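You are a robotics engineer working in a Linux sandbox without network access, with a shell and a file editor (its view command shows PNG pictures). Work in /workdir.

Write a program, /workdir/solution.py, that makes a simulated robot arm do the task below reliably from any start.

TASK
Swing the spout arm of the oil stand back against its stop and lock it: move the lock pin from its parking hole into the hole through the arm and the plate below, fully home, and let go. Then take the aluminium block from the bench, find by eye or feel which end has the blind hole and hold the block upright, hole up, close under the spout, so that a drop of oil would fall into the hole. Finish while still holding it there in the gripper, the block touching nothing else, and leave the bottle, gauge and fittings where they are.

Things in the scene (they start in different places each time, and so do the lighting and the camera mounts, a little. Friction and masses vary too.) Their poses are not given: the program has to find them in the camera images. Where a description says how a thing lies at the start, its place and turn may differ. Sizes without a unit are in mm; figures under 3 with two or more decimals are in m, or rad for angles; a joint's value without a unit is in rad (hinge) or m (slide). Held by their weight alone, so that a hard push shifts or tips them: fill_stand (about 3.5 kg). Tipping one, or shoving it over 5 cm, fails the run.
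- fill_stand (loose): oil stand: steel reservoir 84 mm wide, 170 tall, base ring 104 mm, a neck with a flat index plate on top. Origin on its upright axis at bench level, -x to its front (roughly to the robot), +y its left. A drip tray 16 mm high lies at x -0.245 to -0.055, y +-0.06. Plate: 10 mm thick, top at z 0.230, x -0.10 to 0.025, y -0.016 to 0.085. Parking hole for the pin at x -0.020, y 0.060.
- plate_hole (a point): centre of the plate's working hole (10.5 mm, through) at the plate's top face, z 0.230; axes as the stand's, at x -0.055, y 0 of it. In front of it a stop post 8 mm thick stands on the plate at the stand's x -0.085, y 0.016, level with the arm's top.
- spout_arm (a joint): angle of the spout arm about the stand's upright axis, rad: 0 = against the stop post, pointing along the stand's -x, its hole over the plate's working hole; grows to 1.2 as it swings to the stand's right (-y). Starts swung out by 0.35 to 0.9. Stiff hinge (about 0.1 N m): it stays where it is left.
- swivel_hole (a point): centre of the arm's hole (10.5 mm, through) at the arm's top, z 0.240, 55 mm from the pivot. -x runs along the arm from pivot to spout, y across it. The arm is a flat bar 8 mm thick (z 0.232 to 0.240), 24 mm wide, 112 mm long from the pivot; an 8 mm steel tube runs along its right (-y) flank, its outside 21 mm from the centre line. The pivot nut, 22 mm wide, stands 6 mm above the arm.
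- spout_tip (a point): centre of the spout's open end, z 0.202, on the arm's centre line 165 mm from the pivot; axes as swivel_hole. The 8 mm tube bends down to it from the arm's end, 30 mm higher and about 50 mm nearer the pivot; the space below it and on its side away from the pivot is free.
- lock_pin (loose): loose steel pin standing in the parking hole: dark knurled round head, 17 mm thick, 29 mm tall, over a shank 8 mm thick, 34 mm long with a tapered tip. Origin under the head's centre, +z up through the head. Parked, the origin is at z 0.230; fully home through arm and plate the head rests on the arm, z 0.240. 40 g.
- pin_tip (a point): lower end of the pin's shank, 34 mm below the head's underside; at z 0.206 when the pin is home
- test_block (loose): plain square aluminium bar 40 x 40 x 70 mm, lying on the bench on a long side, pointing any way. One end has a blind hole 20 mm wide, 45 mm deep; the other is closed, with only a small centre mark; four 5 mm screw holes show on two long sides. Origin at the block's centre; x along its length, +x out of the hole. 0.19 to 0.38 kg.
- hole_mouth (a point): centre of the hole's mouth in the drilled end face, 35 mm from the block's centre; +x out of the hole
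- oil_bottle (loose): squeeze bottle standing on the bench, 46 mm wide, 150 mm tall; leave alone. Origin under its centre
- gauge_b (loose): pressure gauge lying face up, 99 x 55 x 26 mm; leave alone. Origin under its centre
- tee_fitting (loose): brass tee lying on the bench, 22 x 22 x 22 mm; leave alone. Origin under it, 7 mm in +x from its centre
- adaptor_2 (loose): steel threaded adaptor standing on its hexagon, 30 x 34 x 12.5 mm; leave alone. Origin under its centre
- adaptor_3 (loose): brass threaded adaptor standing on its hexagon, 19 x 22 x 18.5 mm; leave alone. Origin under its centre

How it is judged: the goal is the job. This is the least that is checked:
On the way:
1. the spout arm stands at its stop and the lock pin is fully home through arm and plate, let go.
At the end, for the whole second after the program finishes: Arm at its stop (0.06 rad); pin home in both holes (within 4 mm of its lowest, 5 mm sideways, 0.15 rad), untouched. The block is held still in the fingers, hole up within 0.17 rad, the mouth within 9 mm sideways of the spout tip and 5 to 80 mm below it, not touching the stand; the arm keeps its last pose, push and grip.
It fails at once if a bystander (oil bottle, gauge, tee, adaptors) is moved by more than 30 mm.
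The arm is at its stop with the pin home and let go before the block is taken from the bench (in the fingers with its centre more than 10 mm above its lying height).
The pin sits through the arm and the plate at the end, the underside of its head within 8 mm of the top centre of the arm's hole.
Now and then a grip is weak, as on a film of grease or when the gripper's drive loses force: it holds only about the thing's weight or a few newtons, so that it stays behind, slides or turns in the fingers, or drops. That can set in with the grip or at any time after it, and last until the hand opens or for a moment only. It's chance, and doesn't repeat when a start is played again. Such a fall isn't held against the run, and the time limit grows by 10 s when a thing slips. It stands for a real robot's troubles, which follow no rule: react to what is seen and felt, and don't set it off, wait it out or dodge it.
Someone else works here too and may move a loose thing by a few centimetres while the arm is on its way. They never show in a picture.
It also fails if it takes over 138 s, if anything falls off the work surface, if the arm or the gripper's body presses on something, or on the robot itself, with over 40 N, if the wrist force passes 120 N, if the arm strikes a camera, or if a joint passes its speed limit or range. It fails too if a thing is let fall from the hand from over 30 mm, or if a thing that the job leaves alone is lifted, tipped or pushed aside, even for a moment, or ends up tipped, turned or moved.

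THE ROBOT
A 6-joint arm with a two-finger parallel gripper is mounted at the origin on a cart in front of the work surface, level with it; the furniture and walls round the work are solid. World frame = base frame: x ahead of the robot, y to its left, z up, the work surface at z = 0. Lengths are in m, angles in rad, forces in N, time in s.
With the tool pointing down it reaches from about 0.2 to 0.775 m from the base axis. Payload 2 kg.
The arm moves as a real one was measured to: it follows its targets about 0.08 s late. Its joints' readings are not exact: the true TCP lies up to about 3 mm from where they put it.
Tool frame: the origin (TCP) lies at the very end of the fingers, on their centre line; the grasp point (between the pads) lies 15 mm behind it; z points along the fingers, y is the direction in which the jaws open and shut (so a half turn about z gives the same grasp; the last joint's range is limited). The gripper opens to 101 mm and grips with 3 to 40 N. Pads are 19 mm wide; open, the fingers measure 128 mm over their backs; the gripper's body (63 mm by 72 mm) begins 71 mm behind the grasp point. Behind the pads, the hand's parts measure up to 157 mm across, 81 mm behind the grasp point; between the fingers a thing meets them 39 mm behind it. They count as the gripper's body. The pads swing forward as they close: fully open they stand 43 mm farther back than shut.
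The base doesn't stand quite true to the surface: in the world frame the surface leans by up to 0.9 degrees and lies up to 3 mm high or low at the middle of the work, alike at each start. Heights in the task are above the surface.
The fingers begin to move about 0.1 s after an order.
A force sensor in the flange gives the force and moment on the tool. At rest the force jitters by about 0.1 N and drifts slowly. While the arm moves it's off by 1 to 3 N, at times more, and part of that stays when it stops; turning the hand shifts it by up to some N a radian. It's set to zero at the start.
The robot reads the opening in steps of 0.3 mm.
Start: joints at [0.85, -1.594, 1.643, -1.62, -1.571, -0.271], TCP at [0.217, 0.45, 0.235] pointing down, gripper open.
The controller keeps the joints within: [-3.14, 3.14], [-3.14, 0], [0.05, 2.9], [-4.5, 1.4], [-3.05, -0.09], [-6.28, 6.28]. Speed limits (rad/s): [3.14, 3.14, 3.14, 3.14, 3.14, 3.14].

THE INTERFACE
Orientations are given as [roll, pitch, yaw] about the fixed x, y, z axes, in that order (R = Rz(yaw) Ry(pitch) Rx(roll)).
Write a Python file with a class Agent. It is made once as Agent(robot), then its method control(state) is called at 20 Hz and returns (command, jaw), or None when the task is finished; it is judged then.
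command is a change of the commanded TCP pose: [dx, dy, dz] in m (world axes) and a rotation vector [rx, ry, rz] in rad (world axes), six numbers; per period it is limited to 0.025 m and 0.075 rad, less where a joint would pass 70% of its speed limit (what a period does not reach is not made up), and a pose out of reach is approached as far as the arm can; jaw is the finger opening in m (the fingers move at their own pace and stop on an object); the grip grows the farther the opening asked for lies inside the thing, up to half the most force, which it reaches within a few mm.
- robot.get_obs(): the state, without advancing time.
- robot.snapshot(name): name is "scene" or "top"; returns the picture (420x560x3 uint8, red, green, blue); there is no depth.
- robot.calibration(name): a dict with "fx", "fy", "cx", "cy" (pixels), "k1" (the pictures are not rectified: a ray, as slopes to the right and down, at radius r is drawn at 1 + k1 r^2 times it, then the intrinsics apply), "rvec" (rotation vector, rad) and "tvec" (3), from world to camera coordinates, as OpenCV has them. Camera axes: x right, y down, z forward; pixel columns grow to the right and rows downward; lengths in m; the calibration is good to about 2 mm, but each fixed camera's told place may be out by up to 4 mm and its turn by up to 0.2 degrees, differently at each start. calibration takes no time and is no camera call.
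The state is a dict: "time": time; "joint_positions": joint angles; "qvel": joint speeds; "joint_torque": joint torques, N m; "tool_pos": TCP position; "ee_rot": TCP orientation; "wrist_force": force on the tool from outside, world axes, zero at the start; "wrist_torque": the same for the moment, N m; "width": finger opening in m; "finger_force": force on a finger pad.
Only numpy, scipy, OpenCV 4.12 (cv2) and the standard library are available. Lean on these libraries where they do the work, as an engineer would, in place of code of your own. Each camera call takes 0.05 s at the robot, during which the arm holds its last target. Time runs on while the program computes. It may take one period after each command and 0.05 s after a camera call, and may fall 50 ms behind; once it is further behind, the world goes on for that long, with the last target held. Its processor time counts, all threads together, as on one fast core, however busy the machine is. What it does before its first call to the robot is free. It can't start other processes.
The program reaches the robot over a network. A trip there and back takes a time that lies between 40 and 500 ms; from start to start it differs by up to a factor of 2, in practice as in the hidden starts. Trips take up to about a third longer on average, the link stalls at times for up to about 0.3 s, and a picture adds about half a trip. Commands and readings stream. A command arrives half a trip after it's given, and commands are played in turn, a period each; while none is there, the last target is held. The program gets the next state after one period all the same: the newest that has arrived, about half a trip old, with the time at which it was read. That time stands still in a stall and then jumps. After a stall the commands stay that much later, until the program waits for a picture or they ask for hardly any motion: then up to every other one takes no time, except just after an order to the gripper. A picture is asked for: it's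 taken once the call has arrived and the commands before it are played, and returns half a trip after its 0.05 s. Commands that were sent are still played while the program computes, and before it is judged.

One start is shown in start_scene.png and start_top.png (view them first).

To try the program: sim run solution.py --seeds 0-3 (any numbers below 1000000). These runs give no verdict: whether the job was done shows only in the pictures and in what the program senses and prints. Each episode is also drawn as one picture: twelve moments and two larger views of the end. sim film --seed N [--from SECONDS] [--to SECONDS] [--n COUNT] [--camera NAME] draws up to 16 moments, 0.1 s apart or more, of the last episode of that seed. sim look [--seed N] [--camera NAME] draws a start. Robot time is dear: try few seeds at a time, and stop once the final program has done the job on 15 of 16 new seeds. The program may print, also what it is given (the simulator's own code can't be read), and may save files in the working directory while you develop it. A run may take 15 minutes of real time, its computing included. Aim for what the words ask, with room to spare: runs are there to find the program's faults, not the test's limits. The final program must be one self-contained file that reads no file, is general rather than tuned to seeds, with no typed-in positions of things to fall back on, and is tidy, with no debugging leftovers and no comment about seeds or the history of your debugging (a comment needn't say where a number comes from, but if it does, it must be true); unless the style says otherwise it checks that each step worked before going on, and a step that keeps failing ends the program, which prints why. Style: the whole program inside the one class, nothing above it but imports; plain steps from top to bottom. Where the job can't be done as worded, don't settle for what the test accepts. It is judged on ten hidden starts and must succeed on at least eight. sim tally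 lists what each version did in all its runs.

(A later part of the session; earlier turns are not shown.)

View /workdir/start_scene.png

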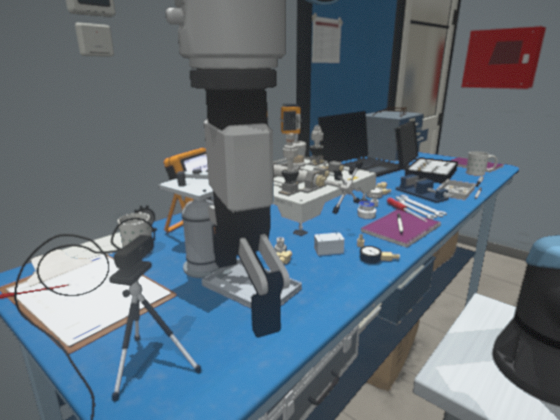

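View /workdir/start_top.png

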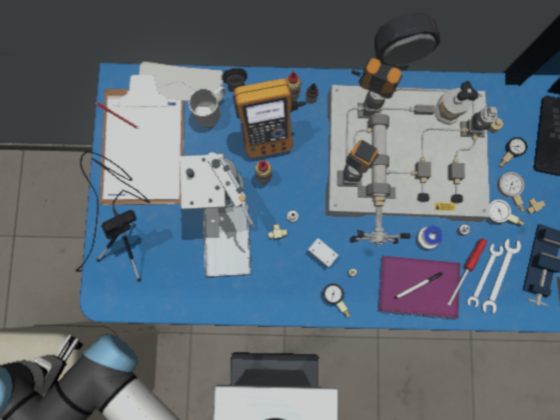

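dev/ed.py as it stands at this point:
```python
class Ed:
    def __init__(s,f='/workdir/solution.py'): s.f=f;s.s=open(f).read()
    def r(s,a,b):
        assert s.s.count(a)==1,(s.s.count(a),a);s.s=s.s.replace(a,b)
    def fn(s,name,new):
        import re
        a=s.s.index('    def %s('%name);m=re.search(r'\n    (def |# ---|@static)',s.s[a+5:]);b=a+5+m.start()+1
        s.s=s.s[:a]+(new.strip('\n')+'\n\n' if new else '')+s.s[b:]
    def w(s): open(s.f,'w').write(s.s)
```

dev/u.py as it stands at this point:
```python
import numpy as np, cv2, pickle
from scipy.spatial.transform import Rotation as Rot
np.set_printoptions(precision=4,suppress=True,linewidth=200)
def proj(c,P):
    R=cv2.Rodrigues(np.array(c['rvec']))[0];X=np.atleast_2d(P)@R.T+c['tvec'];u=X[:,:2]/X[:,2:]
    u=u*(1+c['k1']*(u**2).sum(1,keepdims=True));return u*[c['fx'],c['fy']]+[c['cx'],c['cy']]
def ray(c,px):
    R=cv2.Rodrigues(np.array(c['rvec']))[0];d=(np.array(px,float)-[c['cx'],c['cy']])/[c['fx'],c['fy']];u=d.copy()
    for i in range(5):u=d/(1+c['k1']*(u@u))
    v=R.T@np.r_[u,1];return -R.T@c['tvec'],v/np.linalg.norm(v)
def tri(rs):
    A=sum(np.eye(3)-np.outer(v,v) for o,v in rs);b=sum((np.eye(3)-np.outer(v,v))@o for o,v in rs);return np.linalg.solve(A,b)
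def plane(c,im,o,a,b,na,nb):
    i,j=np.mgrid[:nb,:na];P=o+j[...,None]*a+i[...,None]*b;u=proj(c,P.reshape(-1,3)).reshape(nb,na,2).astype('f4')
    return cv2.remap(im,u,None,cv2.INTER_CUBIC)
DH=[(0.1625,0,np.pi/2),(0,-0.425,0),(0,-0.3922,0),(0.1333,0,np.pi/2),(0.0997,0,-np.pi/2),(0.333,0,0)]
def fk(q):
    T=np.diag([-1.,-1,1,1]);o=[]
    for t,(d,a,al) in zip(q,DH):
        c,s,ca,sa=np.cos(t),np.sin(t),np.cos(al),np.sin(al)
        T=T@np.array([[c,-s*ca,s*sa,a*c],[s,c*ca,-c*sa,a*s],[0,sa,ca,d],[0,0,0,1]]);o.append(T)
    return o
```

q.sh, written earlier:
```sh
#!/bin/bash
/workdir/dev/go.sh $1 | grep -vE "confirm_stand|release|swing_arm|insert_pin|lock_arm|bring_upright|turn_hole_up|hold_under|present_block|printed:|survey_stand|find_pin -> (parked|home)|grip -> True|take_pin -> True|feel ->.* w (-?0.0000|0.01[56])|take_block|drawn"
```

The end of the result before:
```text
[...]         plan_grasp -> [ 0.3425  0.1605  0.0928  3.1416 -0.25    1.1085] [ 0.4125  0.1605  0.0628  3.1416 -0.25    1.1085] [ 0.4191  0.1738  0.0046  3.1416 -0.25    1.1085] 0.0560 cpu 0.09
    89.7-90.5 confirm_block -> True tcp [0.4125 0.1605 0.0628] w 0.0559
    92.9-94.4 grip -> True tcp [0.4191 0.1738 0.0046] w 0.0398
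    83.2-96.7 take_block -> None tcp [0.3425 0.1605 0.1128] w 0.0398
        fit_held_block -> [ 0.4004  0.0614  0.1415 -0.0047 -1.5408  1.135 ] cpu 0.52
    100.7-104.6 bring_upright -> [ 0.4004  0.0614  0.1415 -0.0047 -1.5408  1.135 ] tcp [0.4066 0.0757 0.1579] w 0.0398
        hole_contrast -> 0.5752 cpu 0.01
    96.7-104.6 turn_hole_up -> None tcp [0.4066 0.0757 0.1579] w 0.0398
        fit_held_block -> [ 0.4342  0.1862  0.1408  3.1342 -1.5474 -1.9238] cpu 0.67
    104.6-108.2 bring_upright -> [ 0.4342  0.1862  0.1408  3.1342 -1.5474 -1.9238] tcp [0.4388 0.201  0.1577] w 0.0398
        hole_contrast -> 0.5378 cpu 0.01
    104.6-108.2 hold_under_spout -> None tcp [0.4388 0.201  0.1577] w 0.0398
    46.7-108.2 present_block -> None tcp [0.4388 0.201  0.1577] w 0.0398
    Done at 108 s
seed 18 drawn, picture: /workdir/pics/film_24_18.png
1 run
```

```bash
cd /workdir/dev; python3 - <<'E'
from ed import *
e=Ed()
e.r('''            yield from self.feel(-0.031 * self.UP, speed=0.010, limit=3)
''','''            if not (yield from self.feel(-0.020 * self.UP, speed=0.012, limit=3)):
                yield from self.feel(-0.011 * self.UP, speed=0.004, limit=2.5)
''')
e.r("self.lattice([0.032, 0.036], -0.10, -0.21)])","self.lattice([0.032, 0.036], -0.10, -0.21), self.lattice([0.032, 0.036], -0.26, -0.36)])")
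e.r('''                plans.append((cost + crowding,''','''                crowding += self.crowding(np.linalg.norm(self.wrist(entry)[:2]) - 0.22, 0.04)
                plans.append((cost + crowding,''')
e.r('''        wrist_height = self.at(goal, [0, 0, -self.WRIST_TO_GRASP])[2]
        if not 0.085 < wrist_height < 0.40:''','''        if not 0.085 < self.wrist(goal)[2] < 0.40:''')
e.r('''    def eye_in(''','''    def wrist(self, hand):
        return self.at(hand, [0, 0, -self.WRIST_TO_GRASP - 0.015])

    def eye_in(''')
e.r("Stopped at {state['time']","Stopped at {self.state['time']")
e.w()
E
cd ..; python3 - <<'E'
import sys;sys.path.insert(0,'dev')
from u import *
for k in ('29960','584398','188515','96159'):
    L=pickle.load(open(f'data/r{k}.pkl','rb'));s=max(L['st'],key=lambda s:abs(s[0]['qvel']).max())[0];print(k,s['time'],s['qvel'],s['tool_pos'],max(x[0]['joint_positions'][2] for x in L['st']),max(x[0]['joint_positions'][4] for x in L['st']),max(abs(x[0]['joint_positions'][5]) for x in L['st']))
E
cat solution.py
```

```text
29960 81.9583 [ 1.1943  0.4685 -0.2096 -0.6163 -0.7331  2.1755] [ 0.3094 -0.0605  0.2014] 2.546952 -0.70224 4.981428
584398 92.075 [-1.2134 -0.3696 -0.1709  0.6681  1.0456 -1.8233] [0.3357 0.1445 0.1377] 2.613108 -0.435492 5.41464
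188515 82.9667 [-0.5423 -0.8945 -0.2243  1.5597 -0.0168 -0.6984] [0.4175 0.1685 0.0466] 2.584452 -0.46692 2.634732
96159 57.8917 [-0.3184  0.8008 -0.0389  1.3329  0.471  -1.9282] [0.4708 0.0208 0.1488] 2.402244 -0.260772 3.182232
import itertools

import cv2
import numpy as np
from scipy.optimize import differential_evolution
from scipy.spatial.transform import Rotation


class Agent:
    """Locks the oil stand's spout arm with its pin, then holds the block, hole up, under the spout.

    Poses are 4x4 matrices. The steps are generators that yield one command per period.
    """

    UP = np.array([0.0, 0.0, 1.0])

    # Points of the stand, in its own frame.
    PARKED = np.array([-0.020, 0.060, 0.230])
    HOME = np.array([-0.055, 0.0, 0.240])
    SPOUT = np.array([-0.165, 0.0, 0.202])
    OVER_STAND = 0.280

    BLOCK = np.array([0.035, 0.020, 0.020])  # half sizes
    BLOCK_WIDTH = 0.040
    PIN_HEAD = 0.017

    # The robot.
    PAD = 0.019
    GRASP_DEPTH = 0.018  # of the block's centre behind the TCP
    OUT_OF_VIEW = (0.29, -0.02, 0.25)  # a TCP place from which the arm hides none of the work
    WRIST_TO_GRASP = 0.318
    WRIST_OFFSET = 0.1333  # of the wrist from the plane of the upper arm

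    # The heights at which the top picture's small things and its furniture are taken to be.
    LEVELS = {"low": 0.02, "tall": 0.12}

    # How the inside of an outline looks against its outside.
    BRIGHT, DARK, BRASS, METAL = range(4)

    class Setback(Exception):
        """A step did not work, and the hand is ready to try it again."""

    def __init__(self, robot):
        self.robot = robot
        self.random = np.random.default_rng(0)
        self.cameras = {}
        for name in ("top", "scene"):
            camera = dict(robot.calibration(name), sightings=0)
            camera["R"] = Rotation.from_rotvec(np.ravel(camera["rvec"])).as_matrix()
            camera["eye"] = -camera["R"].T @ np.ravel(camera["tvec"])
            self.cameras[name] = camera
        self.state = robot.get_obs()
        self.target = self.tool_pose()
        self.jaw = 0.0
        self.stand = None
        self.arm_angle = None
        self.doubts = []  # where the block was expected, and where it seemed to be instead
        self.room = None  # distance maps of what stands around the block
        self.in_hand = None  # the block's pose in the tool frame
        self.steps = self.job()

    def control(self, state):
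        self.state = state
        try:
            return next(self.steps, None)
        except RuntimeError as reason:
            print(f"Stopped at {self.state['time']:.0f} s: {reason}")
            return None

    # ------------------------------------------------------------------ the job

    def job(self):
        yield from self.photograph("top")
        self.find_stand()
        yield from self.survey_stand()
        yield from self.attempt(self.swing_arm, 3, "the spout arm does not reach its stop")
        yield from self.attempt(self.lock_arm, 5, "the lock pin does not go home")
        yield from self.leave_stand()
        yield from self.attempt(self.present_block, 6, "the block does not stay upright under the spout")
        print(f"Done at {self.state['time']:.0f} s")

    def attempt(self, step, times, complaint):
        for _ in range(times):
            try:
                return (yield from step())
            except self.Setback as reason:
                print(f"Setback at {self.state['time']:.0f} s: {reason}")
        raise RuntimeError(complaint)

    # ------------------------------------------------------------------ 1. look at the stand

    def survey_stand(self):
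        """Show both cameras the fingertips beside the spout, then measure the stand against them."""
        self.jaw = 0.0
        if self.target[2, 3] > 0.25:
            yield from self.leave_stand()
        yield from self.move(self.stand @ self.hand_pose([-0.20, 0.07, 0.19], 1.3, 0.8))
        yield from self.photograph("top", "scene")
        self.align_cameras()
        self.find_stand()
        self.stand, _ = self.fit_stand(("top", "scene"), [0.008, 0.008, 0.012, 0, 0, 0.05])
        self.arm_angle = self.fit_arm()

    def leave_stand(self):
        """Go to the point in front of the plate from which the hand passes over everything on it."""
        yield from self.move(self.stand @ self.hand_pose([-0.20, 0.07, self.OVER_STAND], 1.4, 0.5))

    def confirm_stand(self):
        """A last look before touching the stand, in case someone has moved it."""
        yield from self.photograph("scene")
        _, here = self.fit_stand(("scene",), [0.004, 0.004, 0, 0, 0, 0.02])
        _, elsewhere = self.fit_stand(("scene",), [0.05, 0.05, 0, 0, 0, 0.3], tries=3000)
        if elsewhere > here + 0.1:
            yield from self.survey_stand()
            raise self.Setback("the stand has been moved")

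    # ------------------------------------------------------------------ 2. swing the arm to its stop

    def swing_arm(self):
        def pusher(angle, gap, height):
            place = [-0.075, -0.021 - self.PAD / 2 - gap, height]
            return self.stand @ self.pose(yaw=angle) @ self.hand_pose(place, np.pi / 2)

        start = max(self.arm_angle, 0.06)
        yield from self.leave_stand()
        yield from self.move(pusher(start, 0.012, self.OVER_STAND))
        yield from self.confirm_stand()
        if (yield from self.move(pusher(start, 0.012, 0.224), speed=0.06, limit=8)):
            yield from self.move(pusher(start, 0, 0.224), speed=0.03)
            for angle in np.linspace(start, 0.06, int(start / 0.018)):
                yield self.command(pusher(angle, 0, 0.224))
            # The stand slides at a few newtons, so the stop is met very gently.
            yield from self.feel(0.006 * self.stand[:3, 1], speed=0.003, limit=1.3)
            yield from self.move(pusher(0, 0.010, 0.226), speed=0.03)
        yield from self.shift((self.OVER_STAND - self.target[2, 3]) * self.UP)
        yield from self.survey_stand()
        if self.arm_angle > 0.02:
            raise self.Setback(f"the arm still stands at {self.arm_angle:.2f} rad")

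    # ------------------------------------------------------------------ 3. move the pin

    def lock_arm(self):
        if self.find_pin() != "parked":
            raise RuntimeError("the lock pin is not in its parking hole")
        if (yield from self.take_pin()):
            yield from self.insert_pin()
        yield from self.release(0.034)
        yield from self.shift(max(self.OVER_STAND + 0.01 - self.target[2, 3], 0.03) * self.UP, speed=0.08)
        yield from self.survey_stand()
        if self.find_pin() != "home":
            raise self.Setback("the pin is not home")

    def take_pin(self):
        self.jaw = 0.036
        yield from self.leave_stand()
        yield from self.move(self.stand @ self.hand_pose(self.PARKED + 0.045 * self.UP, np.pi / 2))
        yield from self.confirm_stand()
        if not (yield from self.move(self.stand @ self.hand_pose(self.PARKED + 0.005 * self.UP, np.pi / 2), speed=0.05, limit=8)):
            return False
        free = yield from self.rest_force()
        if not (yield from self.grip(self.PIN_HEAD)):
            return False
        across = self.target[:3, 1]
        for _ in range(4):
            push = ((yield from self.rest_force()) - free) @ across
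            if abs(push) < 1.5:
                break
            yield from self.shift(np.sign(push) * 0.001 * across)
        # High enough for the tip to clear the arm even if the head has slid down the pads.
        yield from self.shift(0.064 * self.UP, speed=0.06)
        yield from self.settle()
        if self.gripping(self.PIN_HEAD) and not self.firm():
            yield from self.feel(-0.063 * self.UP, speed=0.03, limit=4)
            return False
        return self.gripping(self.PIN_HEAD)

    def insert_pin(self):
        yield from self.shift(self.stand[:3, :3] @ ((self.HOME - self.PARKED) * [1, 1, 0]), speed=0.13)
        over = self.target
        for aside in ([0, 0], [0, -0.003], [0.003, 0], [-0.003, 0], [0, 0.003]):
            yield from self.move(self.pose(self.stand[:3, :2] @ aside - 0.012 * self.UP) @ over, speed=0.03)
            yield from self.feel(-0.041 * self.UP, speed=0.010, limit=4)
            if self.target[2, 3] < over[2, 3] - 0.036 or not self.gripping(self.PIN_HEAD):
                return
            yield from self.move(over, speed=0.05)
        yield from self.shift(self.stand[:3, :3] @ ((self.PARKED - self.HOME) * [1, 1, 0]), speed=0.08)
        yield from self.feel(-0.063 * self.UP, speed=0.015, limit=5)

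    # ------------------------------------------------------------------ 4. hold the block under the spout

    def present_block(self):
        yield from self.take_block()
        try:
            yield from self.turn_hole_up()
            yield from self.hold_under_spout()
        except self.Setback:
            yield from self.put_block_down()
            raise

    def take_block(self):
        self.jaw = 0.056
        yield from self.move(self.hand_pose(self.OUT_OF_VIEW, np.pi / 3))
        yield from self.photograph("top", "scene")
        block = self.find_block()
        self.room = self.map_room(block)
        entry, hover, grasp, opening = self.plan_grasp(block)
        self.in_hand = np.linalg.inv(grasp) @ block
        self.jaw = opening
        yield from self.move(entry)
        yield from self.move(hover, speed=0.08)
        trouble = None
        if not (yield from self.confirm_block(block)):
            trouble = "the block has been moved"
        elif not (yield from self.move(grasp, speed=0.03, limit=7)):
            trouble = "the fingers met something on the way down"
        elif not (yield from self.grip(self.BLOCK_WIDTH)):
            trouble = "the block is not between the fingers"
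            yield from self.release(opening)
        yield from self.move(hover, speed=0.06)
        # High enough to pass over the fittings even if the block swings down in the fingers.
        yield from self.shift(0.04 * self.UP, speed=0.1)
        yield from self.move(self.pose(0.02 * self.UP) @ entry, speed=0.12)
        if not self.gripping(self.BLOCK_WIDTH):
            raise self.Setback(trouble or "the block slipped out on lifting")

    def confirm_block(self, block):
        """A last look before reaching down. A doubt that both cameras have since cleared is not raised again."""
        yield from self.photograph("scene")
        _, here = self.fit(block, self.block_edges, ("scene",), [0.003, 0.003, 0, 0, 0, 0.05])
        other, elsewhere = self.fit(block, self.block_edges, ("scene",), [0.05, 0.05, 0, 0, 0, 0.4], tries=6000)
        if elsewhere < here + 0.06 or any(np.allclose([block[:3, 3], other[:3, 3]], doubt, atol=0.005) for doubt in self.doubts):
            return True
        self.doubts.append([block[:3, 3], other[:3, 3]])
        return False

    def turn_hole_up(self):
        """Beside the tray, show the cameras one end and, if that is the closed one, the other."""
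        beside, end_over_end = self.beside_spout(), self.pose(yaw=np.pi)
        slant = self.in_hand[2, 0]
        if slant > 0.05 or (slant > -0.05 and self.jaws_reversed(self.holding_pose(beside))):
            self.in_hand = self.in_hand @ end_over_end
        jaws = self.holding_pose(beside)[:3, 1]
        yield from self.move(self.hand_pose(beside, np.arctan2(jaws[0], -jaws[1])), speed=0.15)
        for _ in range(2):
            yield from self.bring_upright(beside, hole_up=False)
            if self.hole_contrast() > 0.32:
                return
            self.in_hand = self.in_hand @ end_over_end
        raise self.Setback("neither end of the block shows a hole")

    def hold_under_spout(self):
        place = self.under_spout()
        for _ in range(4):
            block = yield from self.bring_upright(place, hole_up=True)
            if self.hole_contrast() < 0.3:
                raise self.Setback("the hole does not show under the spout")
            miss = self.at(block, [self.BLOCK[0], 0, 0]) - place - self.BLOCK[0] * self.UP
            if np.linalg.norm(miss[:2]) < 0.003 and abs(miss[2]) < 0.005 and block[2, 0] > np.cos(0.06):
                return
        raise self.Setback("the block keeps shifting in the fingers")

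    def bring_upright(self, place, hole_up):
        """Take the block to place with its +x up, check that it is still firmly held, and return its pose as seen."""
        goal = self.holding_pose(place)
        if not 0.085 < self.wrist(goal)[2] < 0.40:
            raise self.Setback("this grip cannot turn that end up")
        yield from self.roll_towards(goal)
        yield from self.move(goal, speed=0.1)
        yield from self.photograph("top", "scene")
        if not self.gripping(self.BLOCK_WIDTH):
            raise self.Setback("the block has dropped")
        block = self.fit_held_block(hole_up)
        slip = np.linalg.inv(self.tool_pose() @ self.in_hand) @ block
        self.in_hand = self.in_hand @ slip
        self.state = self.robot.get_obs()
        if np.linalg.norm(slip[:3, 3]) > 0.010 or slip[0, 0] < np.cos(0.18) or not self.firm():
            raise self.Setback("the grip on the block is weak")
        return block

    def jaws_reversed(self, goal):
        return goal[:3, 1] @ self.target[:3, 1] < 0

    def roll_towards(self, goal):
        """If the goal has the jaws the other way round, turn the last joint by half a turn, away from its limit."""
        if self.jaws_reversed(goal):
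            yield from self.move(self.target @ self.pose(yaw=-np.copysign(3.14, self.state["joint_positions"][5])))

    def put_block_down(self):
        """Draw back from the spout and, if the block is still held, set it on a free part of the bench."""
        beside = self.beside_spout()
        yield from self.shift((beside - self.target[:3, 3]) * [1, 1, 0], speed=0.12)
        heading = self.reach_heading(beside, np.pi / 2)
        tilt = np.arctan(self.in_hand[2, 0] / self.in_hand[0, 0])
        if abs(tilt) > 1.0:  # the hand would lie too flat, so the block is stood on end
            tilt -= np.copysign(np.pi / 2, tilt)
        level = self.hand_pose(beside, heading, tilt)
        if tilt < -0.15 or (tilt < 0.15 and self.jaws_reversed(level)):
            level = self.hand_pose(beside, heading, -tilt) @ self.pose(yaw=np.pi)
        yield from self.roll_towards(level)
        yield from self.move(level)
        if self.gripping(self.BLOCK_WIDTH):
            yield from self.shift(self.free_spot(beside) - (level @ self.in_hand)[:3, 3], speed=0.12)
            block = self.target @ self.in_hand
            height = block[2, 3] - abs(block[2, :3]) @ self.BLOCK - self.stand[2, 3]
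            # It may have turned further, so the bench is felt for from well above.
< truncated lines 310-494 >
...ASS)]
        angles = np.arange(-0.1, 1.25, 0.004)
        poses = self.stand @ np.array([self.pose(yaw=angle) for angle in angles])
        eye = self.eye_in(self.stand, "top")
        scores = np.mean([self.contrast("top", poses, self.outlines([part], eye)) for part in parts], axis=0)
        return angles[scores.argmax()]

    def find_pin(self):
        """Where the pin's head is seen seated: "parked", "home" or None."""
        def head(eye):
            return self.outlines([(self.cylinder([0, 0, 0], self.PIN_HEAD / 2, 0.029), self.DARK)], eye)

        for name, place in (("parked", self.PARKED), ("home", self.HOME)):
            seat = self.stand @ self.pose(place)
            _, seated = self.fit(seat, head, ("top", "scene"), [0.003, 0.003, 0.002, 0, 0, 0])
            _, raised = self.fit(self.pose(0.015 * self.UP) @ seat, head, ("top", "scene"), [0.003, 0.003, 0.010, 0, 0, 0])
            if seated > max(0.42, raised - 0.07):
                return name
        return None

    def find_block(self):
        """Search the bench for the block, lying or standing, and failing that the tray."""
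        shades, views = self.cameras["top"]["shades"], ("top", "scene")
        metal = shades[..., 0] - 0.4 * shades[..., 1]
        x, y = np.mgrid[-0.045:0.046:0.003, -0.030:0.031:0.003]
        lying = self.pose([0, 0, self.stand[2, 3] + 0.020])
        standing = self.pose([0, 0, self.stand[2, 3] + 0.035], pitch=-np.pi / 2)
        found = []
        for rest, half_length, height, turn in ((lying, 0.035, 0.040, np.pi), (standing, 0.020, 0.070, np.pi / 2)):
            face = (abs(x) < half_length) & (abs(y) < 0.020)
            for _, place in self.match(metal, face, [x[0, 0], y[0, 0], height], np.arange(0, turn, 0.13))[:3]:
                found.append(self.fit(place @ rest, self.block_edges, views, [0.006, 0.006, 0.007, 0, 0, 0.15]))
        if max(score for _, score in found) < 0.5:
            for rest, yaws in ((lying, np.arange(6)), (standing, np.arange(3))):
                for yaw in yaws * np.pi / 6:
                    guess = self.pose(self.at(self.stand, [-0.15, 0, 0]) * [1, 1, 0] + 0.003 * self.UP, yaw) @ rest
                    guess, _ = self.fit(guess, self.block_edges, views, [0.075, 0.06, 0, 0, 0, 0.3], tries=3000)
                    found.append(self.fit(guess, self.block_edges, views, [0.004, 0.004, 0.005, 0, 0, 0.1]))
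        block, score = max(found, key=lambda fit: fit[1])
        if score < 0.4:
            raise self.Setback("the block is not to be seen")
        return block

    def fit_held_block(self, hole_up):
        """The block's pose between the pads, along which it may have slid and turned."""
        def edges(eye):
            rim = [self.hole_edges(eye)] * 2 if hole_up else []
            return np.vstack([self.block_edges(eye), *rim])

        tool = self.tool_pose()
        side = np.sign(self.eye_in(tool, "scene")[1])
        finger = self.box([-0.012, 0.020 * side, -0.08], [0.012, 0.034 * side, -0.003])
        scene = self.cameras["scene"]
        unmasked = scene["shades"].copy()
        cv2.fillConvexPoly(scene["shades"], self.silhouette("scene", tool, finger), (np.nan, np.nan))
        expected, pads = tool @ self.in_hand, tool @ self.pose([0, 0, -self.GRASP_DEPTH])
        block, score = self.fit(expected, edges, ("top", "scene"), [0.007, 0.004, 0.005, 0, 0.12, 0], pads)
        found = [(block, score + 0.03)]
        for turn in np.linspace(-np.pi / 2, np.pi / 2, 7):
            guess = pads @ self.pose(pitch=turn) @ np.linalg.inv(pads) @ expected
            found.append(self.fit(guess, edges, ("top", "scene"), [0.03, 0.003, 0.02, 0, 0.3, 0], pads, 2000))
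        block, _ = max(found, key=lambda fit: fit[1])
        block, _ = self.fit(block, edges, ("top", "scene"), [0.005, 0.002, 0.005, 0, 0.15, 0], pads)
        scene["shades"] = unmasked
        return block

    def block_edges(self, eye):
        corners = self.box(-self.BLOCK, self.BLOCK)
        faces = [corners[corners[:, axis] * eye[axis] > 0] for axis in range(3) if abs(eye[axis]) > 0.25 * np.linalg.norm(eye)]
        return self.outlines([(face, self.METAL) for face in faces], eye)

    def hole_edges(self, eye):
        rim = self.at(self.pose(pitch=np.pi / 2), self.cylinder([0, 0, self.BLOCK[0]], 0.010, 0))
        return self.outlines([(rim, self.DARK)], eye)

    def hole_contrast(self):
        """How clearly the rim of a hole shows in the held block's upper end."""
        block = self.tool_pose() @ self.in_hand
        return np.mean([self.fit(block, self.hole_edges, (name,), [0.002, 0.002, 0.002, 0, 0, 0])[1] for name in self.cameras])

    def map_room(self, block):
        """Signed distances in the top picture, in pixels, to all things but the block, and to the tall ones."""
        def paint(mask, value, pose, near, far):
            cv2.fillConvexPoly(mask, self.silhouette("top", pose, self.box(near, far)), value)

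        red, green, blue = cv2.split(self.cameras["top"]["picture"])
        low = (red > 0.6 * blue).astype(np.uint8)  # the bench is blue
        paint(low, 0, block, -self.BLOCK - 0.004, self.BLOCK + 0.004)
        paint(low, 0, self.stand, [-0.240, -0.055, 0.016], [-0.060, 0.055, 0.016])  # the tray's floor
        tall = low & (green > 0.7 * red)
        paint(tall, 0, self.stand, [-0.255, -0.07, 0], [-0.055, 0.07, 0.016])  # the tray
        paint(tall, 0, np.eye(4), [0, -0.8, 0], [0.36, 0.8, 0])  # the robot itself
        _, labels, stats, _ = cv2.connectedComponentsWithStats(tall)
        tall &= stats[labels, cv2.CC_STAT_AREA] > 1500
        red_cap = ((red > 2 * green) & (red > 2 * blue)).astype(np.uint8)
        tall |= low & cv2.dilate(red_cap, np.ones((25, 25), np.uint8))  # the bottle
        level = self.LEVELS["tall"]
        paint(tall, 1, self.stand, [-0.169, -0.004, level], [0, 0.004, level])  # the spout
        paint(tall, 1, self.stand, [-0.112, -0.021, level], [0.025, 0.085, level])  # the plate and the arm
        return {name: cv2.distanceTransform(1 - mask, cv2.DIST_L2, 5) - cv2.distanceTransform(mask, cv2.DIST_L2, 5)
                for name, mask in (("low", low), ("tall", tall))}

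    def clearance(self, kind, points):
        """How far, in plan, the points are from the "low" or the "tall" things."""
        camera, level = self.cameras["top"], self.LEVELS[kind]
        pixels = self.sample("top", self.room[kind], points * [1, 1, 0] + level * self.UP)
        return pixels * (camera["eye"][2] - level) / camera["fx"]

    def align_cameras(self):
        """Shift each camera so that it sees the shut fingertips where the joints say they are."""
        def fingertips(eye):
            edges = self.outlines([(self.box([-0.0095, -0.0135, -0.06], [0.0095, 0.0135, 0]), self.DARK)], eye)
            return edges[edges[:, 2] > -0.026]

        tool = self.tool_pose()
        for name, camera in self.cameras.items():
            frame = self.pose(tool[:3, 3])
            frame[:3, :3] = camera["R"].T
            seen, score = self.fit(tool, fingertips, (name,), [0.012, 0.012, 0, 0, 0, 0], frame)
            if score > 0.35:
                camera["sightings"] += 1
                camera["eye"] = camera["eye"] - (seen[:3, 3] - tool[:3, 3]) / camera["sightings"]

    # ------------------------------------------------------------------ pictures

    def photograph(self, *names):
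        yield from self.wait(0.15)
        for name in names:
            picture = self.robot.snapshot(name).astype(np.float32)
            red, green, blue = cv2.split(picture)
            shades = cv2.merge([cv2.min(cv2.min(red, green), blue), cv2.max(cv2.max(red, green), blue)])
            self.cameras[name].update(picture=picture, shades=shades)
        self.state = self.robot.get_obs()
        at_rest = np.abs(self.state["qvel"]).max() < 0.01
        if at_rest and not np.allclose(self.tool_pose(), self.target, atol=0.004):
            self.target = self.tool_pose()  # the controller has cut a command short

    def project(self, name, points):
        camera = self.cameras[name]
        local = ((points.reshape(-1, 3) - camera["eye"]) @ camera["R"].T).astype(np.float32)
        x, y = local[:, 0] / local[:, 2], local[:, 1] / local[:, 2]
        lens = 1 + camera["k1"] * (x * x + y * y)
        pixels = np.stack([x * lens * camera["fx"] + camera["cx"], y * lens * camera["fy"] + camera["cy"]], axis=1)
        return pixels.astype(np.float32).reshape(points.shape[:-1] + (2,))

    def silhouette(self, name, pose, points):
        return cv2.convexHull(self.project(name, self.at(pose, points))).round().astype(np.int32)

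    def sample(self, name, image, points):
        """The image's values at a two-dimensional array of world points."""
        return cv2.remap(image, self.project(name, points), None, cv2.INTER_CUBIC, borderMode=cv2.BORDER_REPLICATE)

    def match(self, image, template, corner, yaws):
        """Best (score, pose) per yaw, best first, of a level template with 3 mm cells whose first lies at corner."""
        def detail(cells):
            return cv2.GaussianBlur(cells, (0, 0), 0.8) - cv2.GaussianBlur(cells, (0, 0), 4, borderType=cv2.BORDER_REPLICATE)

        template = detail(template.astype(np.float32))
        x, y = np.mgrid[-0.3:0.3:0.003, -0.3:0.3:0.003]
        grid = np.stack([x, y, np.full_like(x, corner[2])], axis=-1)
        matches = []
        for yaw in yaws:
            frame = self.pose([0.55, 0.05, 0], yaw)
            view = detail(self.sample("top", image, self.at(frame, grid)))
            scores = cv2.matchTemplate(view, template, cv2.TM_CCOEFF_NORMED)
            cell = np.unravel_index(scores.argmax(), scores.shape)
            matches.append((scores[cell], frame @ self.pose(grid[cell] - corner)))
        return sorted(matches, key=lambda match: -match[0])

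    def outlines(self, parts, eye):
        """Probes along the outlines of convex parts seen from eye: rows of inner point, outer point and look."""
        rows = []
        for points, look in parts:
            centre = points.mean(axis=0)
            sight = (centre - eye) / np.linalg.norm(centre - eye)
            across = np.linalg.svd(sight[None])[2][1:]
            flat = (points - eye) @ across.T / ((points - eye) @ sight)[:, None]
            hull = points[cv2.convexHull((1000 * flat).astype(np.float32), returnPoints=False).ravel()]
            for first, last in zip(hull, np.roll(hull, -1, axis=0)):
                normal = np.cross(last - first, sight)
                length = np.linalg.norm(normal)
                if length > 0.001:
                    normal *= 0.0018 / length * np.sign(normal @ (first - centre))
                    count = int(length / 0.005) + 1
                    line = first + np.outer((np.arange(count) + 0.5) / count, last - first)
                    rows.append(np.column_stack([line - normal, line + normal, np.full(count, look)]))
        return np.vstack(rows)

    def contrast(self, name, poses, edges):
        """For each pose, how clearly the picture shows the edges there, from 0 to 1."""
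        inner, outer, look = edges[:, :3], edges[:, 3:6], edges[:, 6].astype(int)
        points = np.vstack([inner, outer, 2 * inner - outer]) @ poses[:, :3, :3].transpose(0, 2, 1) + poses[:, None, :3, 3]
        inner, outer, deep = np.split(self.sample(name, self.cameras[name]["shades"], points), 3, axis=1)
        low, high = np.moveaxis(inner - outer, -1, 0)
        step = np.choose(look, [low, -high, -low, np.maximum(abs(low), abs(high))]).clip(0)
        pale_grey = ((deep[..., 0] - 0.55 * deep[..., 1] - 20) / 15).clip(0, 1)
        scores = np.where(look == self.METAL, pale_grey, 1) * step / (step + 30)
        return np.nan_to_num(scores, nan=0.3).mean(axis=1)  # a probe behind a finger counts neither way

    def fit(self, guess, model, views, reach, frame=None, tries=300):
        """The pose near guess at which the model's edges show best, and their contrast there.

        reach bounds the shift and the turn along the axes of frame, by default the world's, placed at the guess.
        """
        frame = self.pose(guess[:3, 3]) if frame is None else frame
        reach = np.array(reach, float)
        free = np.flatnonzero(reach)
        edges = {name: model(self.eye_in(guess, name)) for name in views}

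        def poses(shares):
            change = np.zeros((shares.shape[1], 6))
            change[:, free] = shares.T * reach[free]
            moves = np.tile(np.eye(4), (len(change), 1, 1))
            moves[:, :3, 3] = change[:, :3]
            moves[:, :3, :3] = Rotation.from_rotvec(change[:, 3:]).as_matrix()
            return frame @ moves @ (np.linalg.inv(frame) @ guess)

        def cost(shares):
            trials = poses(shares)
            return -np.mean([self.contrast(name, trials, edges[name]) for name in views], axis=0)

        shares = self.random.uniform(-1, 1, (tries, len(free)))
        shares[0] = 0
        best = differential_evolution(cost, [(-1, 1)] * len(free), init=shares[np.argsort(cost(shares.T))[:30]],
                                      maxiter=30, tol=0.002, mutation=(0.3, 0.8), recombination=0.9, polish=False,
                                      vectorized=True, updating="deferred", seed=self.random)
        return poses(best.x[:, None])[0], -best.fun

    # ------------------------------------------------------------------ geometry

    @staticmethod
    def pose(place=(0, 0, 0), yaw=0.0, pitch=0.0, roll=0.0):
        pose = np.eye(4)
        pose[:3, :3] = Rotation.from_euler("xyz", [roll, pitch, yaw]).as_matrix()
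        pose[:3, 3] = place
        return pose

    def hand_pose(self, place, heading, tilt=0.0):
        """Fingers tilted from straight down towards heading, the jaws level and across it."""
        return self.pose(place, heading, -tilt, np.pi)

    def tool_pose(self):
        return self.pose(self.state["tool_pos"], *self.state["ee_rot"][::-1])

    def wrist(self, hand):
        return self.at(hand, [0, 0, -self.WRIST_TO_GRASP - 0.015])

    def eye_in(self, pose, name):
        return self.at(np.linalg.inv(pose), self.cameras[name]["eye"])

    @staticmethod
    def at(pose, points):
        return np.asarray(points) @ pose[:3, :3].T + pose[:3, 3]

    @staticmethod
    def yaw(pose):
        return np.arctan2(pose[1, 0], pose[0, 0])

    @staticmethod
    def box(low, high):
        return np.unique(list(itertools.product(*zip(low, high))), axis=0)

    @staticmethod
    def cylinder(foot, radius, height):
        turns = np.arange(12) * np.pi / 6
        return np.array([[radius * np.cos(a), radius * np.sin(a), z] for z in {0, height} for a in turns]) + foot

    @staticmethod
    def lattice(half, front, back):
        """Points that fill a box on the tool's axis."""
        points = np.mgrid[-half[0]:half[0]:5j, -half[1]:half[1]:9j, back:front:3j]
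        return points.reshape(3, -1, 3).transpose(1, 2, 0)
```

```bash
cd /workdir/dev; python3 - <<'E'
from ed import *
e=Ed()
e.fn('turn_hole_up','''
    def turn_hole_up(self):
        """Beside the tray, show the cameras the handier end and, if that is the closed one, the other."""
        beside, end_over_end = self.beside_spout(), self.pose(yaw=np.pi)
        if self.in_hand[2, 0] > 0.05 * self.in_hand[0, 0]:
            self.in_hand = self.in_hand @ end_over_end
        yield from self.move(self.hand_pose(beside, self.reach_heading(beside, np.pi / 2)), speed=0.15)
        for _ in range(2):
            yield from self.bring_upright(beside, hole_up=False)
            if self.hole_contrast() > 0.32:
                return
            self.in_hand = self.in_hand @ end_over_end
        raise self.Setback("neither end of the block shows a hole")
''')
e.fn('roll_towards','''
    def roll_towards(self, goal):
        """If the goal has the jaws the other way round, roll half a turn: to and fro, so joint 6 never winds up."""
        if self.jaws_reversed(goal):
            yield from self.move(self.target @ self.pose(yaw=np.copysign(3.14, self.target[0, 1])))
''')
e.r("self.hand_pose(self.OUT_OF_VIEW, np.pi / 3)","self.hand_pose(self.OUT_OF_VIEW, 0.5)")
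e.r('''            heading = (self.yaw(block) + np.pi / 6) % np.pi - np.pi / 6
            holds = itertools.product([heading], (0, 0.1, -0.1, 0.25, -0.25, 0.5, -0.5), np.linspace(-0.021, 0.021, 7))
        else:
            heading = (self.yaw(block @ self.pose(yaw=np.pi / 2)) - 0.3) % (np.pi / 2) + 0.3
            holds = itertools.product([heading, heading + np.pi / 2], (0.85, -0.85), [0.006])
        plans = []
        for (heading, tilt, along), opening in itertools.product(holds, (0.056, 0.050)):
            grasp = self.hand_pose(self.at(block, [along, 0, 0]), heading, tilt) @ self.pose([0, 0, self.GRASP_DEPTH - 0.008 * abs(tilt)])
''','''            headings = [self.yaw(block)]
            tilts, offsets = (0, 0.1, -0.1, 0.25, -0.25, 0.5, -0.5), np.linspace(-0.021, 0.021, 7)
        else:  # it stands on end
            headings = self.yaw(block @ self.pose(yaw=np.pi / 2)) + np.array([0, np.pi / 2])
            tilts, offsets = (0.85, -0.85), [0.006]
        plans = []
        for heading, tilt, along, opening in itertools.product(headings, tilts, offsets, (0.056, 0.050)):
            heading = (heading + 1) % np.pi - 1  # of two equal grasps, the one in the middle of joint 6's range
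            grasp = self.hand_pose(self.at(block, [along, 0, 0]), heading, tilt)
            grasp = grasp @ self.pose([0, 0, self.GRASP_DEPTH - 0.008 * abs(tilt)])
''')
e.r("turn / 0.8,","turn / 0.75,")
e.r('''        if np.linalg.norm(slip[:3, 3]) > 0.010 or slip[0, 0] < np.cos(0.18) or not self.firm():
            raise self.Setback("the grip on the block is weak")
''','''        weak = np.linalg.norm(slip[:3, 3]) > 0.010 or slip[0, 0] < np.cos(0.18) or not self.firm()
        if not self.gripping(self.BLOCK_WIDTH) or (weak and self.state["time"] < self.LAST_REGRASP):
            raise self.Setback("the grip on the block is weak")
''')
e.r('''    # The heights at which''','''    LAST_REGRASP = 105  # s; later there is no time to put the block down and take it again
    SEARCH_CENTRE = (0.55, 0.05, 0)  # of the 0.6 m square of bench in which things are looked for

    # The heights at which''')
e.r("self.pose([0.55, 0.05, 0], yaw)","self.pose(self.SEARCH_CENTRE, yaw)")
e.r("OVER_STAND = 0.280","OVER_STAND = 0.280  # a TCP height that clears the pin")
e.r('''            if score > 0.35:
                camera["sightings"] += 1
                camera["eye"] = camera["eye"] - (seen[:3, 3] - tool[:3, 3]) / camera["sightings"]
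''','''            if score > 0.3:
                camera["sightings"] += 1
                camera["eye"] = camera["eye"] - (seen[:3, 3] - tool[:3, 3]) / camera["sightings"]
            if not camera["sightings"]:
                raise RuntimeError(f"the {name} camera does not see the fingertips")
''')
e.r('''        if not (yield from self.move(self.stand @ self.hand_pose(self.PARKED + 0.005 * self.UP, np.pi / 2), speed=0.05, limit=8)):''','''        grasp = self.stand @ self.hand_pose(self.PARKED + 0.005 * self.UP, np.pi / 2)
        if not (yield from self.move(grasp, speed=0.05, limit=8)):''')
e.r('''    def take_pin(self):
''','''    def take_pin(self):
        """Draw the pin from its parking hole. Returns whether it hangs firmly in the fingers."""
''')
e.r('''        across = self.target[:3, 1]
''','''        across = self.target[:3, 1]  # give way sideways until the pin no longer binds in its hole
''')
e.r('''    def insert_pin(self):
''','''    def insert_pin(self):
        """Feel the pin down through arm and plate; if it goes in nowhere near, park it again."""
''')
e.r('''        if elsewhere < here + 0.06 or any(np.allclose([block[:3, 3], other[:3, 3]], doubt, atol=0.005) for doubt in self.doubts):
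            return True
        self.doubts.append([block[:3, 3], other[:3, 3]])
''','''        doubt = [block[:3, 3], other[:3, 3]]
        if elsewhere < here + 0.06 or any(np.allclose(doubt, earlier, atol=0.005) for earlier in self.doubts):
            return True
        self.doubts.append(doubt)
''')
e.r('''    def under_spout(self):''','''    # ------------------------------------------------------------------ choosing places and grasps

    def under_spout(self):''')
e.r('''    def fit_stand(self, views, reach, tries=300):
''','''    def fit_stand(self, views, reach, tries=300):
        """The stand's pose and its contrast, from the plate, the pivot nut and the stop post."""
''')
e.r('''    def fit_arm(self):
''','''    def fit_arm(self):
        """The spout arm's angle, from its bar, its hole, the tube's two clamps and the brass fitting."""
''')
e.r('''    def photograph(self, *names):
''','''    def photograph(self, *names):
        """Take pictures. Their "shades" are each pixel's lowest and highest colour value."""
''')
e.r('''            _, raised = self.fit(self.pose(0.015 * self.UP) @ seat, head, ("top", "scene"), [0.003, 0.003, 0.010, 0, 0, 0])
''','''            above = self.pose(0.015 * self.UP) @ seat
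            _, raised = self.fit(above, head, ("top", "scene"), [0.003, 0.003, 0.010, 0, 0, 0])
''')
e.r('''        faces = [corners[corners[:, axis] * eye[axis] > 0] for axis in range(3) if abs(eye[axis]) > 0.25 * np.linalg.norm(eye)]
''','''        facing = np.flatnonzero(abs(eye) > 0.25 * np.linalg.norm(eye))
        faces = [corners[corners[:, axis] * eye[axis] > 0] for axis in facing]
''')
e.r('''            return cv2.GaussianBlur(cells, (0, 0), 0.8) - cv2.GaussianBlur(cells, (0, 0), 4, borderType=cv2.BORDER_REPLICATE)
''','''            coarse = cv2.GaussianBlur(cells, (0, 0), 4, borderType=cv2.BORDER_REPLICATE)
            return cv2.GaussianBlur(cells, (0, 0), 0.8) - coarse
''')
e.w()
w=Ed('wrap.py');w.r("gripping firm","gripping wrist firm");w.w()
E
cd ..; awk 'length>120' solution.py; cat > dev/x3.py <<'E'
_h=Agent.hold_under_spout
def hold(s):
    yield from _h(s)
    if not hasattr(s,'inj'):
        s.inj=1; raise s.Setback('INJECTED')
Agent.hold_under_spout=hold
E
X=dev/x3.py dev/q.sh 1 | cut -c1-200;  dev/q.sh 20-23 | cut -c1-200
```

```text
        for spot_x, spot_y, radius in ((0, 0, 0.011), (-0.055, 0, 0.005), (-0.085, 0.016, 0.005), (-0.016, 0.062, 0.009)):
        matches = self.match(self.cameras["top"]["shades"][..., 0], plate, [x[0, 0], y[0, 0], 0.230], np.arange(-0.9, 0.91, 0.06))
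        return np.mean([self.fit(block, self.hole_edges, (name,), [0.002, 0.002, 0.002, 0, 0, 0])[1] for name in self.cameras])
        points = np.vstack([inner, outer, 2 * inner - outer]) @ poses[:, :3, :3].transpose(0, 2, 1) + poses[:, None, :3, 3]
seed 1: ran (94.12 s, 4.86 s of it while the program computed)
  peaks (forces smoothed over 0.04 s; joint_speed as a share of its limit): {'wrist_N': 14.99, 'joint_speed': 0.46}
    LOG 718358
        find_block -> [ 0.5085 -0.1429  0.0199  0.      0.      0.8969] cpu 0.19
        plan_grasp -> [ 0.4716 -0.0765  0.0819  3.1416  0.      0.8969] [ 0.5216 -0.1265  0.0519  3.1416  0.      0.8969] [ 0.5216 -0.1265  0.0019  3.1416  0.      0.8969] 0.0560 cpu 0.11
    39.9-40.5 confirm_block -> True tcp [ 0.5216 -0.1265  0.0519] w 0.0559
        fit_held_block -> [ 0.4485 -0.0845  0.1368 -3.116  -1.5609 -2.3172] cpu 0.47
        hole_contrast -> 0.0813 cpu 0.03
        fit_held_block -> [ 0.4483 -0.0833  0.1369 -3.1174 -1.5591 -2.3158] cpu 0.52
        hole_contrast -> 0.5611 cpu 0.01
        fit_held_block -> [ 0.5178  0.0413  0.1433 -0.     -1.5443  0.89  ] cpu 0.61
        hole_contrast -> 0.5262 cpu 0.01
    65.0-67.8 feel -> False tcp [ 0.396  -0.1314  0.0056] w 0.0398
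    67.8-69.8 feel -> True tcp [ 0.3959 -0.1312  0.0005] w 0.0398
    59.7-71.2 put_block_down -> None tcp [ 0.3947 -0.1325  0.1305] w 0.0559
    Setback at 71 s: INJECTED
        find_block -> [ 0.4121 -0.1107  0.0184  0.      0.      0.8497] cpu 0.20
        plan_grasp -> [ 0.3421 -0.1107  0.0804  3.1416  0.      0.8497] [ 0.4121 -0.1107  0.0504  3.1416  0.      0.8497] [ 0.4121 -0.1107  0.0004  3.1416  0.      0.8497] 0.0560 cpu 0.12
    78.7-79.4 confirm_block -> True tcp [ 0.4121 -0.1107  0.0504] w 0.0559
        fit_held_block -> [ 0.4492 -0.0836  0.1366 -3.1088 -1.5624 -2.3244] cpu 0.47
        hole_contrast -> 0.5478 cpu 0.01
        fit_held_block -> [ 0.5196  0.0406  0.1429  0.003  -1.5622  0.887 ] cpu 0.62
        hole_contrast -> 0.5353 cpu 0.01
    Done at 93 s
1 run
seed 20: ran (75.53 s, 3.5 s of it while the program computed)
  peaks (forces smoothed over 0.04 s; joint_speed as a share of its limit): {'wrist_N': 5.46, 'joint_speed': 0.49}; upsets: ['test_block was moved 26 mm at 42.2 s']
    LOG 90772
        find_block -> [ 0.4413 -0.1195  0.0183  0.      0.      1.4206] cpu 0.19
        plan_grasp -> [ 0.3713 -0.1195  0.0803  3.1416  0.      1.4206] [ 0.4413 -0.1195  0.0503  3.1416  0.      1.4206] [ 0.4413 -0.1195  0.0003  3.1416  0.      1.4206] 0.0560 cpu 0.12
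    44.1-44.9 confirm_block -> False tcp [ 0.4413 -0.1195  0.0503] w 0.0559
    Setback at 47 s: the block has been moved
        find_block -> [ 0.4202 -0.1045  0.018   0.      0.      1.4255] cpu 0.20
        plan_grasp -> [ 0.3502 -0.1045  0.08    3.1416  0.      1.4255] [ 0.4202 -0.1045  0.05    3.1416  0.      1.4255] [ 0.4202 -0.1045  0.      3.1416  0.      1.4255] 0.0560 cpu 0.13
    52.6-53.4 confirm_block -> True tcp [ 0.4202 -0.1045  0.05  ] w 0.0559
        fit_held_block -> [ 0.4838 -0.079   0.1419 -2.9537 -1.5701 -2.4795] cpu 0.39
        hole_contrast -> 0.0993 cpu 0.04
        fit_held_block -> [ 0.4847 -0.0786  0.1401 -0.4244 -1.5705  1.2744] cpu 0.44
        hole_contrast -> 0.5789 cpu 0.01
        fit_held_block -> [ 0.5537  0.0477  0.1447  3.14   -1.5472 -2.15  ] cpu 0.71
        hole_contrast -> 0.5542 cpu 0.01
    Done at 74 s
seed 21: ran (60.08 s, 2.42 s of it while the program computed)
  peaks (forces smoothed over 0.04 s; joint_speed as a share of its limit): {'wrist_N': 5.82, 'joint_speed': 0.55}
    LOG 425090
        find_block -> [ 0.4798 -0.1395  0.0171  0.      0.      2.474 ] cpu 0.20
        plan_grasp -> [ 0.4098 -0.1395  0.0791  3.1416  0.     -0.6676] [ 0.4798 -0.1395  0.0491  3.1416  0.     -0.6676] [ 0.4798 -0.1395 -0.0009  3.1416  0.     -0.6676] 0.0560 cpu 0.12
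    42.9-43.6 confirm_block -> True tcp [ 0.4798 -0.1395  0.0491] w 0.0559
        fit_held_block -> [ 0.4668  0.0404  0.1384 -3.1396 -1.4956 -2.2336] cpu 0.44
        hole_contrast -> 0.6509 cpu 0.01
        fit_held_block -> [ 0.5351  0.1669  0.1426  3.0717 -1.5688 -1.8616] cpu 0.65
        hole_contrast -> 0.6232 cpu 0.01
    Done at 59 s
seed 22: ran (64.0 s, 3.26 s of it while the program computed)
  peaks (forces smoothed over 0.04 s; joint_speed as a share of its limit): {'wrist_N': 6.36, 'joint_speed': 0.46}
    LOG 481644
        find_block -> [ 0.4419 -0.1743  0.0187  0.      0.      1.0495] cpu 0.22
        plan_grasp -> [ 0.3719 -0.1743  0.0807  3.1416  0.      1.0495] [ 0.4419 -0.1743  0.0507  3.1416  0.      1.0495] [ 0.4419 -0.1743  0.0007  3.1416  0.      1.0495] 0.0560 cpu 0.13
    41.2-42.0 confirm_block -> True tcp [ 0.4419 -0.1743  0.0507] w 0.0559
        fit_held_block -> [ 0.399   0.0469  0.138  -0.0214 -1.5576  1.1114] cpu 0.53
        hole_contrast -> 0.1110 cpu 0.03
        fit_held_block -> [ 0.3994  0.0492  0.1366 -0.0392 -1.5634  1.1292] cpu 0.46
        hole_contrast -> 0.5614 cpu 0.01
        fit_held_block -> [ 0.4267  0.1733  0.1409 -0.0101 -1.5559  1.2401] cpu 0.74
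        hole_contrast -> 0.5531 cpu 0.01
    Done at 62 s
seed 23: ran (72.33 s, 3.21 s of it while the program computed)
  peaks (forces smoothed over 0.04 s; joint_speed as a share of its limit): {'wrist_N': 5.88, 'joint_speed': 0.47}; upsets: ['test_block was moved 27 mm at 7.1 s']
    LOG 527115
        find_block -> [ 0.5731 -0.0576  0.0208  0.      0.      2.8846] cpu 0.21
        plan_grasp -> [ 0.4927 -0.0549  0.0874  3.1416 -0.1    -0.257 ] [ 0.5627 -0.0549  0.0574  3.1416 -0.1    -0.257 ] [ 0.568  -0.0563  0.0036  3.1416 -0.1    -0.257 ] 0.0560 cpu 0.13
    43.9-44.8 confirm_block -> True tcp [ 0.5627 -0.0549  0.0574] w 0.0559
        fit_held_block -> [ 0.3988  0.0251  0.1392 -0.0059 -1.5179  1.036 ] cpu 0.48
        hole_contrast -> 0.1245 cpu 0.02
        fit_held_block -> [ 0.4002  0.0277  0.1363 -0.0091 -1.5252  1.039 ] cpu 0.50
        hole_contrast -> 0.4592 cpu 0.01
        fit_held_block -> [ 0.4528  0.1527  0.1399 -3.1154 -1.5624 -2.0381] cpu 0.71
        hole_contrast -> 0.5376 cpu 0.01
    Done at 71 s
4 run
```

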